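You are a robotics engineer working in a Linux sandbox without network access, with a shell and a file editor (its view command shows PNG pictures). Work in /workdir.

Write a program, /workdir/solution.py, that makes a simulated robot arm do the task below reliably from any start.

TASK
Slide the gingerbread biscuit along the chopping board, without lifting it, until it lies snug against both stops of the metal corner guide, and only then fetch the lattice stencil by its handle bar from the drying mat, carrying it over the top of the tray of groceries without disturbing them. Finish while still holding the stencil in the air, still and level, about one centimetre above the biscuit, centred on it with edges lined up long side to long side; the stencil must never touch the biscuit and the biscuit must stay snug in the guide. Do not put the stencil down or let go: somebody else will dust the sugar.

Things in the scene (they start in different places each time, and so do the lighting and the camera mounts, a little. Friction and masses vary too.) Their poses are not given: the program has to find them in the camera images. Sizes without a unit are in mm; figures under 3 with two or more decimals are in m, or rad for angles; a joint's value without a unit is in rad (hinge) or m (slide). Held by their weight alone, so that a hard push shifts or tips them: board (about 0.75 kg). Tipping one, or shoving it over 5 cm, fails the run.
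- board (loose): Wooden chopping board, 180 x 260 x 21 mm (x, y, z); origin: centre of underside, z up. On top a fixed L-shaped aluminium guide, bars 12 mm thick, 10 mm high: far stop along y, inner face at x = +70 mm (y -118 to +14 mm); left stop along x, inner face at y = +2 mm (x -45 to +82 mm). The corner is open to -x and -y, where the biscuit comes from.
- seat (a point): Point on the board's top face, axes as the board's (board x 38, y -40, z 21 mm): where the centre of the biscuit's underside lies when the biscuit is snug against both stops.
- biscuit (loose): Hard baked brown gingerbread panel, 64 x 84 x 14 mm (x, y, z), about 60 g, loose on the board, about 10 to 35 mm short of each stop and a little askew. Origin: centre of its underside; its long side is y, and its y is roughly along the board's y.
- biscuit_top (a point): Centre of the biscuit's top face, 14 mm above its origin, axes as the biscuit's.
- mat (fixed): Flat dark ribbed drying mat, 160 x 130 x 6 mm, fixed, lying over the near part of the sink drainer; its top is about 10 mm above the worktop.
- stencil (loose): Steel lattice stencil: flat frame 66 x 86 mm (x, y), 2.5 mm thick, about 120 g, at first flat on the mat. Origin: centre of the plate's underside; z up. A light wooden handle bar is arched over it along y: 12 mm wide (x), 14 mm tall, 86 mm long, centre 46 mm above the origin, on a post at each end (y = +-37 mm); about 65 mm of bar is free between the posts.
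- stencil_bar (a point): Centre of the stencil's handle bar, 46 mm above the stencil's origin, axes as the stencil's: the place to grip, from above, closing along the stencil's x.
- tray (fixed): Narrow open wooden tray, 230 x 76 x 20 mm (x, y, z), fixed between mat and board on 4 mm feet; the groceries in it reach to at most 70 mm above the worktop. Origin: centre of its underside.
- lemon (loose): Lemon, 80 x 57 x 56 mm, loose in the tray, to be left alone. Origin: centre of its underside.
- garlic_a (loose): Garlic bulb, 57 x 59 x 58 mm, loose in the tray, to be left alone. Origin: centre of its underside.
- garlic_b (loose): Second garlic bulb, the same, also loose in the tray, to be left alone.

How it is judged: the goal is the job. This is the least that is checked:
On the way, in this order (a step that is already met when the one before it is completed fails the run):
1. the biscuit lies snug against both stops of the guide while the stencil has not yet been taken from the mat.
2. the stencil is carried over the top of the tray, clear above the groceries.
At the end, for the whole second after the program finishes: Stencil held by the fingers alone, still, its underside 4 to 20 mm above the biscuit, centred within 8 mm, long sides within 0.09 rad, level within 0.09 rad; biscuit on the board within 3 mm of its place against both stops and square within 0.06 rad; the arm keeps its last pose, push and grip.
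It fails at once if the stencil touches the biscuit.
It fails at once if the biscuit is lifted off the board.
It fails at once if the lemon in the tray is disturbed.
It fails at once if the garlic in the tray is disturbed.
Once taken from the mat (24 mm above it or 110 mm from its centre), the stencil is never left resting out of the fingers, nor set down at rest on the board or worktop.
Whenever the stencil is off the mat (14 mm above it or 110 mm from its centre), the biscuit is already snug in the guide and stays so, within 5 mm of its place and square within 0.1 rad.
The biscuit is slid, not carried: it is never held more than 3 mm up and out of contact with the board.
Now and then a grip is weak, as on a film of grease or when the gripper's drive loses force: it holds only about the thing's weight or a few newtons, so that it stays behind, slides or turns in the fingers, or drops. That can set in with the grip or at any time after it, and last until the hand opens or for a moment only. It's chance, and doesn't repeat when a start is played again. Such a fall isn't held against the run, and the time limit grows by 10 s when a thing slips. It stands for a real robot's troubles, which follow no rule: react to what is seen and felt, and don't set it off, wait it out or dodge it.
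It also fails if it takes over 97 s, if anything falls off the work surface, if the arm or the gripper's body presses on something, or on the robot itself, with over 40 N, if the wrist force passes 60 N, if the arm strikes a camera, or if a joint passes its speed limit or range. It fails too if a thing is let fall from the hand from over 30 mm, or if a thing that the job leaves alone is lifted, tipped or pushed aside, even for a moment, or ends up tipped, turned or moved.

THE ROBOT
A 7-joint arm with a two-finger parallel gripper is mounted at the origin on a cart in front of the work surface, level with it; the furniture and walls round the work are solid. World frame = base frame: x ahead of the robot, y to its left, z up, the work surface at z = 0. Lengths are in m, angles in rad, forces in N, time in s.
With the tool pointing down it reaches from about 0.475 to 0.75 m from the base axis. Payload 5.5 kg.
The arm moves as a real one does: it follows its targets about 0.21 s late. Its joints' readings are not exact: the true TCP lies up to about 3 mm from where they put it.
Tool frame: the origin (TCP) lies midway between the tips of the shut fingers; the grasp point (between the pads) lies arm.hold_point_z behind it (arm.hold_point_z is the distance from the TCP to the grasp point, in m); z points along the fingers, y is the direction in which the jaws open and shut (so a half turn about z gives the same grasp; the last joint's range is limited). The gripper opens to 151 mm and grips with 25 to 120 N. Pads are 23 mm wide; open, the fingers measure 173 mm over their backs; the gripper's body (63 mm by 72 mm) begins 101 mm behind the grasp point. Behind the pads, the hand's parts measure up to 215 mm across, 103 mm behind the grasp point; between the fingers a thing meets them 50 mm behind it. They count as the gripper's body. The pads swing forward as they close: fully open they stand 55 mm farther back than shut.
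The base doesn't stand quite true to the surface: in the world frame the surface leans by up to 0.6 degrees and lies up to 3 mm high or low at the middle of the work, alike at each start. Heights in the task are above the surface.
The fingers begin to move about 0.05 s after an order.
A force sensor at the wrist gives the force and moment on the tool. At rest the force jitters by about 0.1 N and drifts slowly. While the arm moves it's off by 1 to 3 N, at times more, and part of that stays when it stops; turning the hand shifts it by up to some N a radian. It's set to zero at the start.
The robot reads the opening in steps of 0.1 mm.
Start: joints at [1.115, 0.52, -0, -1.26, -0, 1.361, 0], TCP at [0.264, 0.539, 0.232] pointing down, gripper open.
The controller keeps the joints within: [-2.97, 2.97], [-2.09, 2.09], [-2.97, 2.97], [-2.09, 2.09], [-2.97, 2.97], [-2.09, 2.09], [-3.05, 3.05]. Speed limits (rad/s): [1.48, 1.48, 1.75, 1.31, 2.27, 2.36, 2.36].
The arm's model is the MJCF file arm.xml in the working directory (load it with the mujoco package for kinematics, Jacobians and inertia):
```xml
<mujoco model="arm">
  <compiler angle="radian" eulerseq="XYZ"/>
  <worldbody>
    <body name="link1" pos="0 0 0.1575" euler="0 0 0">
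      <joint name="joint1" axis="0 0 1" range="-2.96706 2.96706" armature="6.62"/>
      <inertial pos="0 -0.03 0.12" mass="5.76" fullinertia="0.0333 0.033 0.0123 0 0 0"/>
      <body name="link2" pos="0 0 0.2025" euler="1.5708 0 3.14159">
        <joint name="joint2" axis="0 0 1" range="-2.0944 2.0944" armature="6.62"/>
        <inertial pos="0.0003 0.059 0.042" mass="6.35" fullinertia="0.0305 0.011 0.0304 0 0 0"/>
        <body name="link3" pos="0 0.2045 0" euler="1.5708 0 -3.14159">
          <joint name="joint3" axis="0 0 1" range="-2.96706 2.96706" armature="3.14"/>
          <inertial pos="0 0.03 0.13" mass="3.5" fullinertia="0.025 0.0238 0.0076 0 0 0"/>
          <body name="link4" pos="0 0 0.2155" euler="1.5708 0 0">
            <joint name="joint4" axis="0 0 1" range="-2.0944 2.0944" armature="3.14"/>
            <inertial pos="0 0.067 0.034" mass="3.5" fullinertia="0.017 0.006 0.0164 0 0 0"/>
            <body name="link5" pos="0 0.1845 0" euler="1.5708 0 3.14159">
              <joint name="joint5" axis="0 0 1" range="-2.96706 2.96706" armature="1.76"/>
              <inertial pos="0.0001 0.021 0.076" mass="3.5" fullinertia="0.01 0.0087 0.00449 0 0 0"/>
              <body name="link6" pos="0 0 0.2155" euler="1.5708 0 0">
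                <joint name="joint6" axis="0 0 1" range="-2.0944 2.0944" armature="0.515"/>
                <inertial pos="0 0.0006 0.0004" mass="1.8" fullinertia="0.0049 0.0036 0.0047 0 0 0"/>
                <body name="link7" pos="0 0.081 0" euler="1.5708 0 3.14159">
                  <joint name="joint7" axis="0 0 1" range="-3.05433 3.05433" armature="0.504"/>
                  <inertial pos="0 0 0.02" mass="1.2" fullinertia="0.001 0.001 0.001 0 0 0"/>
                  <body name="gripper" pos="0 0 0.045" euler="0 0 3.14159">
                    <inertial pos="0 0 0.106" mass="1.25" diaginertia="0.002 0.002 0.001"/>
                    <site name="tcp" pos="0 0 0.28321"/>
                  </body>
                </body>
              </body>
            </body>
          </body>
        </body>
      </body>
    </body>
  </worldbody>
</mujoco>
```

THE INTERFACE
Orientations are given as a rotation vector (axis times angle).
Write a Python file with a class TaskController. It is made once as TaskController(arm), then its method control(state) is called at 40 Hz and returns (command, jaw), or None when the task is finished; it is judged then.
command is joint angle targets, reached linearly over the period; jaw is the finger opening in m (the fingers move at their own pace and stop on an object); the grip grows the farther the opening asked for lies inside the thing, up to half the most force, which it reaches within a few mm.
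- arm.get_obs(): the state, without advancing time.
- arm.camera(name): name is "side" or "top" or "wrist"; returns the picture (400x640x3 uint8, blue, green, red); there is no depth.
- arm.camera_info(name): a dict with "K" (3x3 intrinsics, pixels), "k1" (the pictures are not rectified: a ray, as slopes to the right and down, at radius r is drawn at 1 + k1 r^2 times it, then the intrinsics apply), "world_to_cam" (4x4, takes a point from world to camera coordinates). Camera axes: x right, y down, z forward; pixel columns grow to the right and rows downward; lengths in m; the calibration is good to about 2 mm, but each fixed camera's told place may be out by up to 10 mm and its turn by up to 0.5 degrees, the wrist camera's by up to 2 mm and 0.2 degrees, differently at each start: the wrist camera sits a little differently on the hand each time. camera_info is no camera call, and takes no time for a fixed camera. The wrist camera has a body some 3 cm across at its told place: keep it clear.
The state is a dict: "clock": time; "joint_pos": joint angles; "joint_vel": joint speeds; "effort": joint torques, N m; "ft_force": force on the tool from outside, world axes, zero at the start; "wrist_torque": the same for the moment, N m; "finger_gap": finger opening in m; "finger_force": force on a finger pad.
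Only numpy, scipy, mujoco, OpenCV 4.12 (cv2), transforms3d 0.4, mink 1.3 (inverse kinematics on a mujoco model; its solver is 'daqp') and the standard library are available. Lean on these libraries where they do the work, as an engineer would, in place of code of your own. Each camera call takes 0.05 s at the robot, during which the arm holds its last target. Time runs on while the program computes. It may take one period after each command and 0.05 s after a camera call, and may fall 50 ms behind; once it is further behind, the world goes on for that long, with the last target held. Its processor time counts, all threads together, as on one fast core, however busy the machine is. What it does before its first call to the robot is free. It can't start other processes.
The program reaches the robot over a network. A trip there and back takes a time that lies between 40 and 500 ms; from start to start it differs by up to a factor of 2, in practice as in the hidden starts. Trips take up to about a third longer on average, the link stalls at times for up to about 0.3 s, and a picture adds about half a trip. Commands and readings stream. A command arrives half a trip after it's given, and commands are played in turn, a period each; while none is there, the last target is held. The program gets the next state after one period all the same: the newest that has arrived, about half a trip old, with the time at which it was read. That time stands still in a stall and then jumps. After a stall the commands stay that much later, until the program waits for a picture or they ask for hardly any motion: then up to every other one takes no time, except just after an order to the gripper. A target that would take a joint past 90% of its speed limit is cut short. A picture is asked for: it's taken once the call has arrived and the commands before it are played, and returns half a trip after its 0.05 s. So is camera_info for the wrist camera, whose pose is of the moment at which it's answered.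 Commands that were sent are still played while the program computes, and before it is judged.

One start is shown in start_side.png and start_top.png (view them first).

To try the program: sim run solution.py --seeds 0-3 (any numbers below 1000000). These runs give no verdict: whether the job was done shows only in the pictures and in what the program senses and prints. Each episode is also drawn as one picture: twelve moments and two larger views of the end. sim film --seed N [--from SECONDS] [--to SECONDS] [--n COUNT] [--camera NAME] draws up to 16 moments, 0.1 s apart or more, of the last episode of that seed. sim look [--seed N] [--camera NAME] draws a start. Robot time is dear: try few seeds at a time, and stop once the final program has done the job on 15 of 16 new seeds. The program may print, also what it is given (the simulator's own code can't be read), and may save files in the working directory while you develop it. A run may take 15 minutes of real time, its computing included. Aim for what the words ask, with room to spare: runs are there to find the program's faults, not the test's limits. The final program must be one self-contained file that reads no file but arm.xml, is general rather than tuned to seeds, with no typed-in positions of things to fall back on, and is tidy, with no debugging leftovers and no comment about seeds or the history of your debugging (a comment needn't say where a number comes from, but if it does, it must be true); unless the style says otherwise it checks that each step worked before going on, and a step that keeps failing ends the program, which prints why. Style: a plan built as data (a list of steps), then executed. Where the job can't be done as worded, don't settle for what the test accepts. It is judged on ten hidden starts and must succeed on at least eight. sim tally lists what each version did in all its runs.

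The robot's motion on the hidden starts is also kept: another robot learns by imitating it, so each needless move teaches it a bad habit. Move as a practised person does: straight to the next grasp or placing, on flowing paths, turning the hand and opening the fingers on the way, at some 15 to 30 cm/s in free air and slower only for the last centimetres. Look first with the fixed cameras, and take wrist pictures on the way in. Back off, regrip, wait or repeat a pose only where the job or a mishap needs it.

View /workdir/start_side.png

View /workdir/start_top.png

```bash
cd /workdir; ls -la; cat arm.xml | head -5; sim --help; sim run --help; sim look --help; sim film --help; nproc; python -V
```

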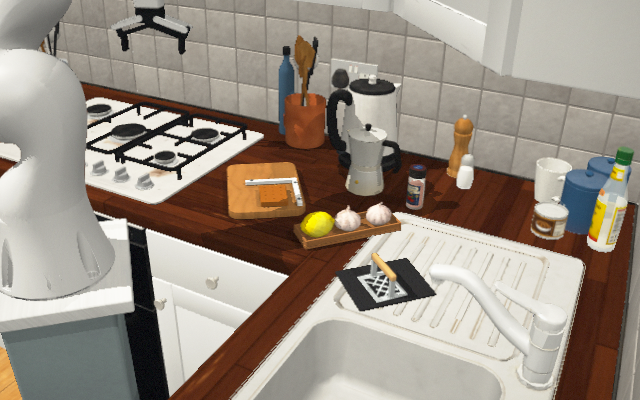

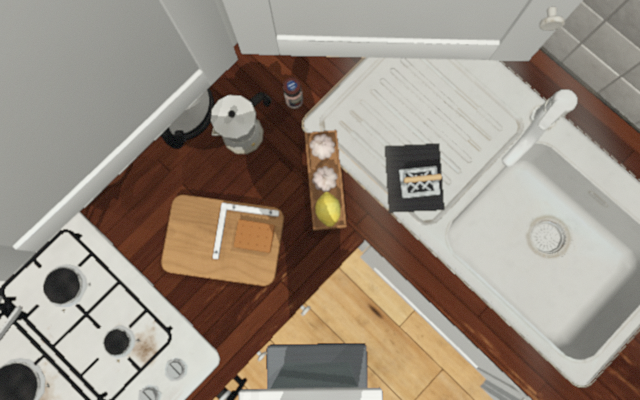

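```text
total 808
drwxr-xr-x  3 agent agent   4096 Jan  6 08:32 .
drwxr-xr-x 23 root  root    4096 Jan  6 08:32 ..
-rw-r--r--  1 agent agent   2249 Jan  1  1970 arm.xml
drwxr-xr-x  2 agent agent   4096 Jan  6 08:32 pics
-rw-r--r--  1 agent agent 410562 Jan  1  1970 start_side.png
-rw-r--r--  1 agent agent 397104 Jan  1  1970 start_top.png
<mujoco model="arm">
  <compiler angle="radian" eulerseq="XYZ"/>
  <worldbody>
    <body name="link1" pos="0 0 0.1575" euler="0 0 0">
      <joint name="joint1" axis="0 0 1" range="-2.96706 2.96706" armature="6.62"/>
usage: sim [-h] {run,look,film,tally} ...

positional arguments:
  {run,look,film,tally}

options:
  -h, --help            show this help message and exit
usage: sim run [-h] [--seeds SEEDS] [--film] program

positional arguments:
  program

options:
  -h, --help     show this help message and exit
  --seeds SEEDS
  --film
usage: sim look [-h] [--seed SEED] [--camera CAMERA]

options:
  -h, --help       show this help message and exit
  --seed SEED
  --camera CAMERA
usage: sim film [-h] [--seed SEED] [--from START] [--to STOP] [--n N]
                [--camera CAMERA]

options:
  -h, --help       show this help message and exit
  --seed SEED
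  --from START
  --to STOP
  --n N
  --camera CAMERA
4
Python 3.13.15
```

```bash
cd /workdir; for s in 0 1 2 3 4 5; do sim look --seed $s --camera top; done; sim look --seed 0 --camera wrist; sim look --seed 0; ls pics; sim tally
```

```text
picture: /workdir/pics/look_1.png
picture: /workdir/pics/look_2.png
picture: /workdir/pics/look_3.png
picture: /workdir/pics/look_4.png
picture: /workdir/pics/look_5.png
picture: /workdir/pics/look_6.png
picture: /workdir/pics/look_7.png
picture: /workdir/pics/look_8.png
look_1.png
look_2.png
look_3.png
look_4.png
look_5.png
look_6.png
look_7.png
look_8.png
no runs yet
```

```bash
cd /workdir; python -c "
import cv2,numpy as np
I=[cv2.imread(f'pics/look_{i}.png') for i in range(1,9)]
print([i.shape for i in I])
cv2.imwrite('m.png',np.vstack([np.hstack(I[0:2]),np.hstack(I[2:4]),np.hstack(I[4:6])]))
"
```

View /workdir/m.png

View /workdir/pics/look_7.png

View /workdir/pics/look_8.png

```text
[(400, 640, 3), (400, 640, 3), (400, 640, 3), (400, 640, 3), (400, 640, 3), (400, 640, 3), (400, 640, 3), (400, 640, 3)]
```

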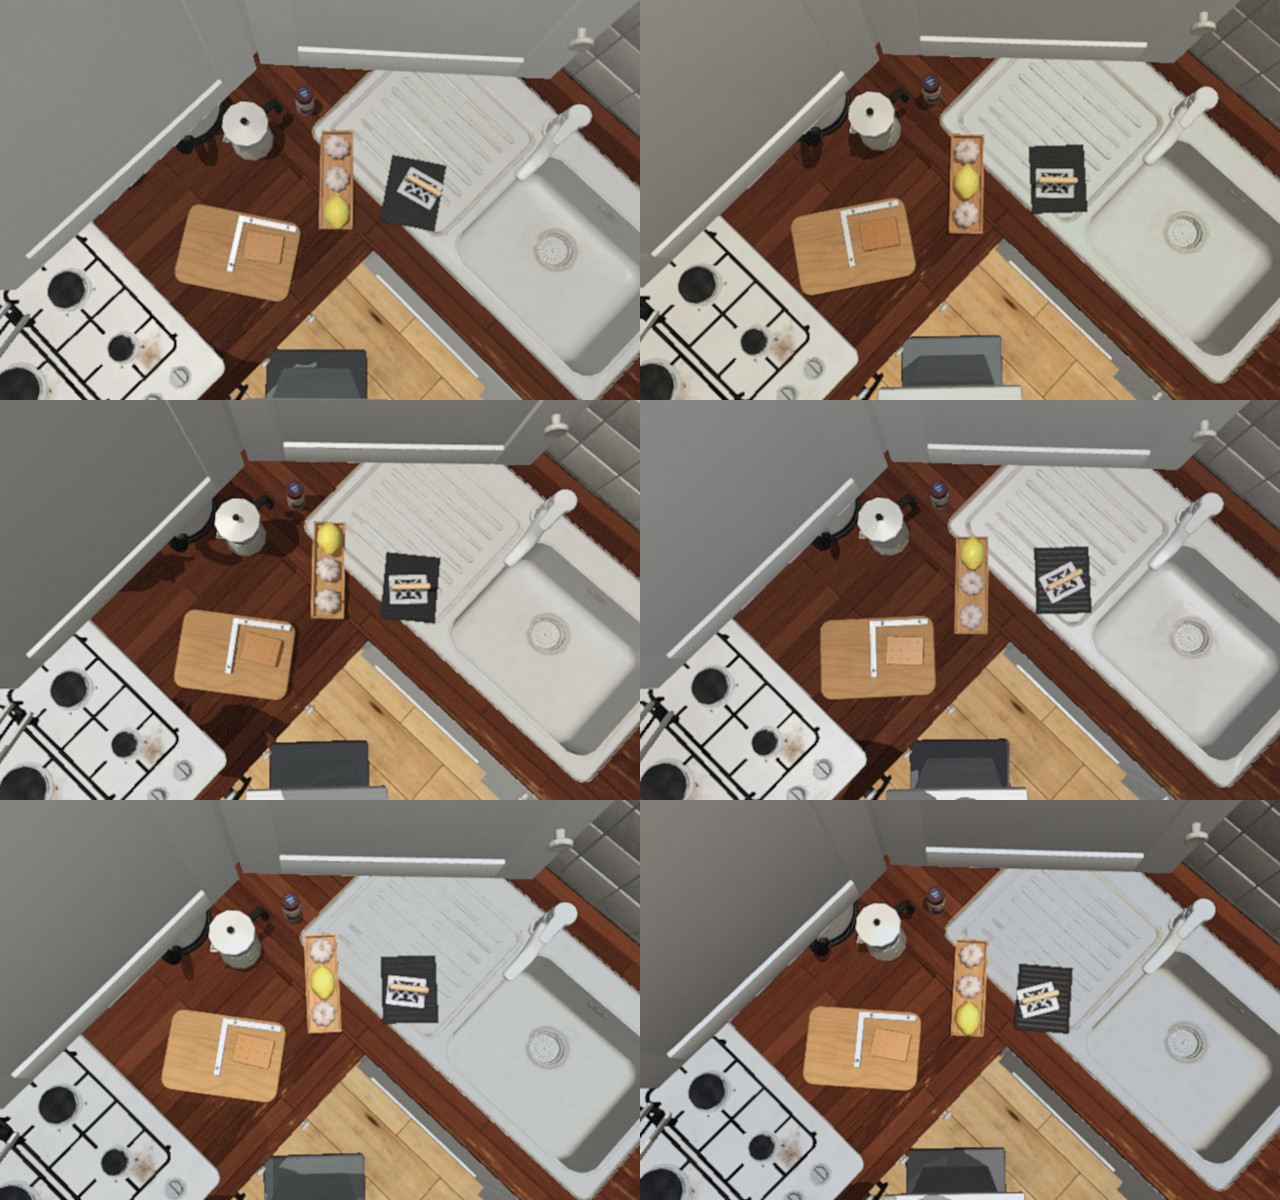

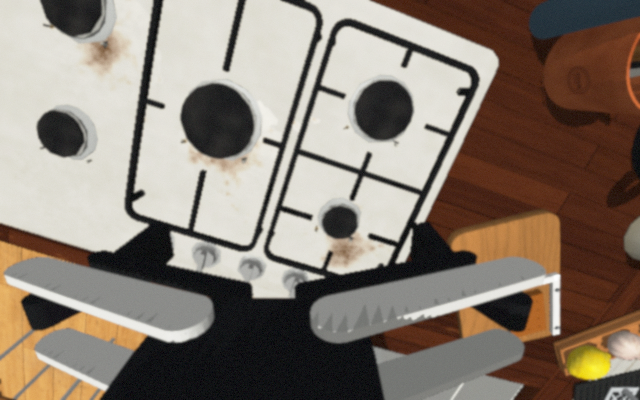

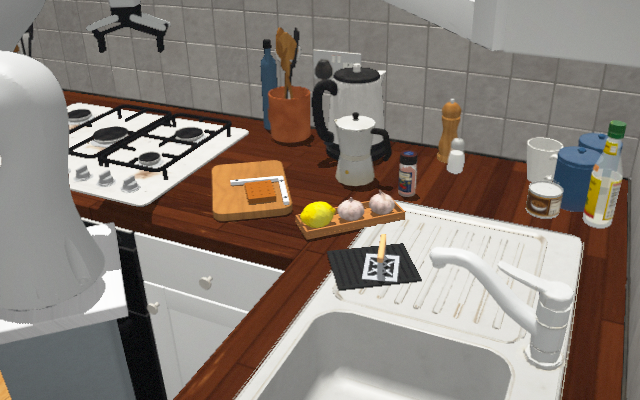

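```bash
cd /workdir; mkdir -p dev; cat > dev/p0.py <<'E'
import numpy as np, pickle, cv2, time
class TaskController:
    def __init__(s, arm):
        s.arm=arm; d={}
        print([a for a in dir(arm) if not a.startswith('_')], arm.hold_point_z)
        d['obs']=arm.get_obs(); print(d['obs'])
        for c in ['top','side','wrist']:
            d[c]=(arm.camera(c),arm.camera_info(c)); print(c,d[c][1],arm.get_obs()['clock'])
        pickle.dump(d,open(f'/workdir/dev/p0_{time.time():.0f}.pkl','wb'))
    def control(s,st): return None
E
sim run dev/p0.py --seeds 0; ls dev pics
```

```text
seed 0: ran (2.06 s)
  peaks (forces smoothed over 0.04 s; joint_speed as a share of its limit): {'wrist_N': 0.03, 'joint_speed': 0.0}
  printed:
    ['Unreachable', 'camera', 'camera_info', 'get_obs', 'hold_point_z'] 0.018
    {'clock': 0.0, 'joint_pos': array([ 1.11499404e+00,  5.20196822e-01,  1.17589608e-05, -1.26019747e+00,
           -6.46980255e-08,  1.36118386e+00,  1.16159759e-05]), 'joint_vel': array([-0.00092255, -0.00048281, -0.00072541, -0.00029669,  0.00040902,
            0.00085565,  0.00010183]), 'effort': array([ 1.84766833e-01, -5.82846719e+01, -3.36122957e-01,  2.72279780e+01,
           -6.89470134e-01,  2.61677270e-02,  3.60175583e-03]), 'ft_force': array([0., 0., 0.]), 'wrist_torque': array([-0.00212999, -0.00137776, -0.00320384]), 'finger_force': 0.0, 'finger_gap': 0.150813}
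    top {'K': array([[590.1876704 ,   0.        , 318.88282967],
           [  0.        , 590.1876704 , 196.88236486],
           [  0.        ,   0.        ,   1.        ]]), 'k1': 0.06882524760949009, 'world_to_cam': array([[-2.10469557e-04, -9.99998059e-01, -1.95897187e-03,
            -4.71758597e-03],
           [-9.89185302e-01,  4.95517452e-04, -1.46670354e-01,
             6.02863604e-01],
           [ 1.46671040e-01,  1.90691653e-03, -9.89183486e-01,
             1.29336425e+00],
           [ 0.00000000e+00,  0.00000000e+00,  0.00000000e+00,
             1.00000000e+00]])} 0.1583
    side {'K': array([[613.77343161,   0.        , 321.8837385 ],
           [  0.        , 613.77343161, 197.50084773],
           [  0.        ,   0.        ,   1.        ]]), 'k1': -0.10129146891412, 'world_to_cam': array([[ 0.93642132, -0.35029366, -0.0202351 , -0.55091136],
           [-0.18194618, -0.43545866, -0.88162994,  0.14951209],
           [ 0.30001783,  0.82925877, -0.47150736,  1.19189136],
           [ 0.        ,  0.        ,  0.        ,  1.        ]])} 0.3833
    wrist {'K': array([[296.37084112,   0.        , 321.87858898],
           [  0.        , 296.37084112, 193.65601024],
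           [  0.        ,   0.        ,   1.        ]]), 'k1': -0.031775882820670835, 'world_to_cam': array([[ 8.97960340e-01, -4.40076350e-01, -1.84604430e-04,
            -2.04558818e-02],
           [-4.17858741e-01, -8.52757541e-01,  3.13366636e-01,
             5.07340067e-01],
           [-1.38062668e-01, -2.81313672e-01, -9.49632201e-01,
             6.46390453e-01],
           [ 0.00000000e+00,  0.00000000e+00,  0.00000000e+00,
             1.00000000e+00]])} 0.7083
1 run
dev:
p0.py
p0_1799224483.pkl

pics:
look_1.png
look_2.png
look_3.png
look_4.png
look_5.png
look_6.png
look_7.png
look_8.png
```

```bash
cd /workdir; cat > dev/a.py <<'E'
import numpy as np, pickle, cv2, glob, mujoco
np.set_printoptions(precision=4,suppress=True)
d=pickle.load(open(glob.glob('dev/p0_*.pkl')[0],'rb'))
m=mujoco.MjModel.from_xml_path('arm.xml');D=mujoco.MjData(m)
D.qpos[:]=d['obs']['joint_pos'];mujoco.mj_forward(m,D)
T=np.eye(4);T[:3,:3]=D.site_xmat[0].reshape(3,3);T[:3,3]=D.site_xpos[0];print(T)
print(np.linalg.inv(T)@np.linalg.inv(d['wrist'][1]['world_to_cam']))
for c in ['top','side']: print(np.linalg.inv(d[c][1]['world_to_cam']))
def bp(c,u,v,z):
    i=d[c][1];p=cv2.undistortPoints(np.array([[[u,v]]],float),i['K'],np.array([i['k1'],0,0,0]))[0,0]
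    C=np.linalg.inv(i['world_to_cam']);r=C[:3,:3]@[*p,1];return C[:3,3]+r*(z-C[2,3])/r[2]
for n,u,v,z in [('corner',240,220,.03),('bisc',264,247,.035),('tray',336,180,.02),('sten',420,188,.01),('moka',246,122,.18),('tap',523,172,.12),('cup',300,50,.45),('cupL',220,85,.45),('cupL2',30,255,.45)]: print(n,bp('top',u,v,z))
cv2.imwrite('m.png',np.vstack([cv2.resize(d['top'][0][100:320,160:480],None,fx=4,fy=4,interpolation=cv2.INTER_CUBIC),cv2.resize(d['side'][0][130:310,180:500],None,fx=4,fy=4,interpolation=cv2.INTER_CUBIC)]))
E
python dev/a.py
```

View /workdir/m.png

```text
[[ 0.4402  0.8979 -0.      0.2641]
 [ 0.8979 -0.4402  0.      0.5388]
 [ 0.     -0.     -1.      0.232 ]
 [ 0.      0.      0.      1.    ]]
[[ 0.0001 -0.9496 -0.3134  0.0843]
 [ 1.      0.0002 -0.0001  0.0205]
 [ 0.0002 -0.3134  0.9496 -0.2228]
 [ 0.      0.      0.      1.    ]]
[[-0.0002 -0.9892  0.1467  0.4066]
 [-1.      0.0005  0.0019 -0.0075]
 [-0.002  -0.1467 -0.9892  1.3678]
 [ 0.      0.      0.      1.    ]]
[[ 0.9364 -0.1819  0.3     0.1855]
 [-0.3503 -0.4355  0.8293 -1.1163]
 [-0.0202 -0.8816 -0.4715  0.6827]
 [ 0.      0.      0.      1.    ]]
corner [0.5519 0.1746 0.03  ]
bisc [0.4902 0.1187 0.035 ]
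tray [ 0.646  -0.0446  0.02  ]
sten [ 0.6287 -0.24    0.01  ]
moka [0.7395 0.1456 0.18  ]
tap [ 0.6451 -0.4402  0.12  ]
cup [0.7841 0.0249 0.45  ]
cupL [0.725  0.1535 0.45  ]
cupL2 [0.4533 0.4351 0.45  ]
```

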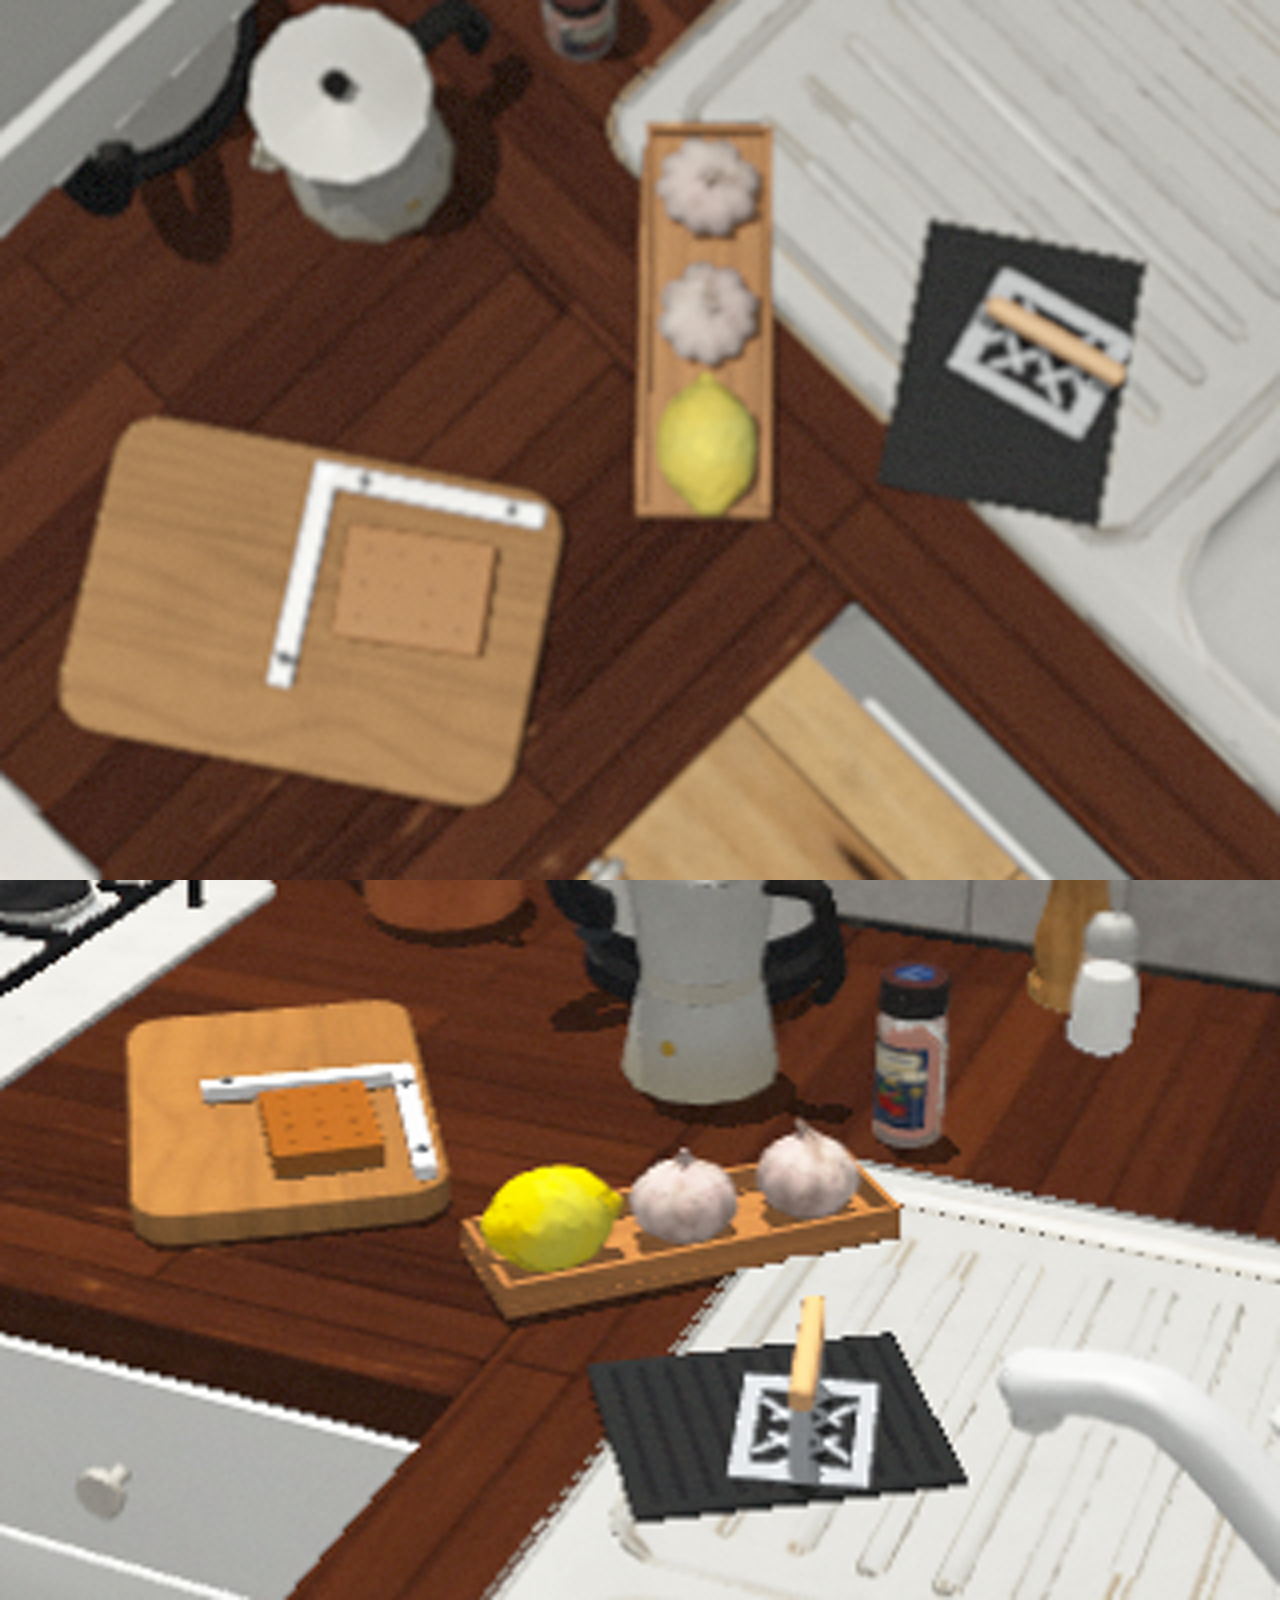

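```bash
cd /workdir; for s in $(seq 6 23); do sim look --seed $s --camera top >/dev/null; done; sim tally; cat >> dev/a.py <<'E'
cv2.imwrite('m.png',np.vstack([cv2.resize(d['top'][0],None,fx=2,fy=2,interpolation=cv2.INTER_CUBIC),cv2.resize(d['side'][0],None,fx=2,fy=2,interpolation=cv2.INTER_CUBIC)]))
E
python dev/a.py >/dev/null; python -c "
import cv2,numpy as np
I=[cv2.imread(f'pics/look_{i}.png')[100:320,150:490] for i in range(9,27)]
cv2.imwrite('m2.png',np.vstack([np.hstack(I[i:i+3]) for i in range(0,18,3)]))
"
```

View /workdir/m.png

View /workdir/m2.png

```text
version 1, dev/p0.py: 1 runs, on seeds 0; peak wrist force 0 N, highest fall 0 mm, largest shift of a thing to be left alone 0 mm
The program as it stands hasn't run.
```

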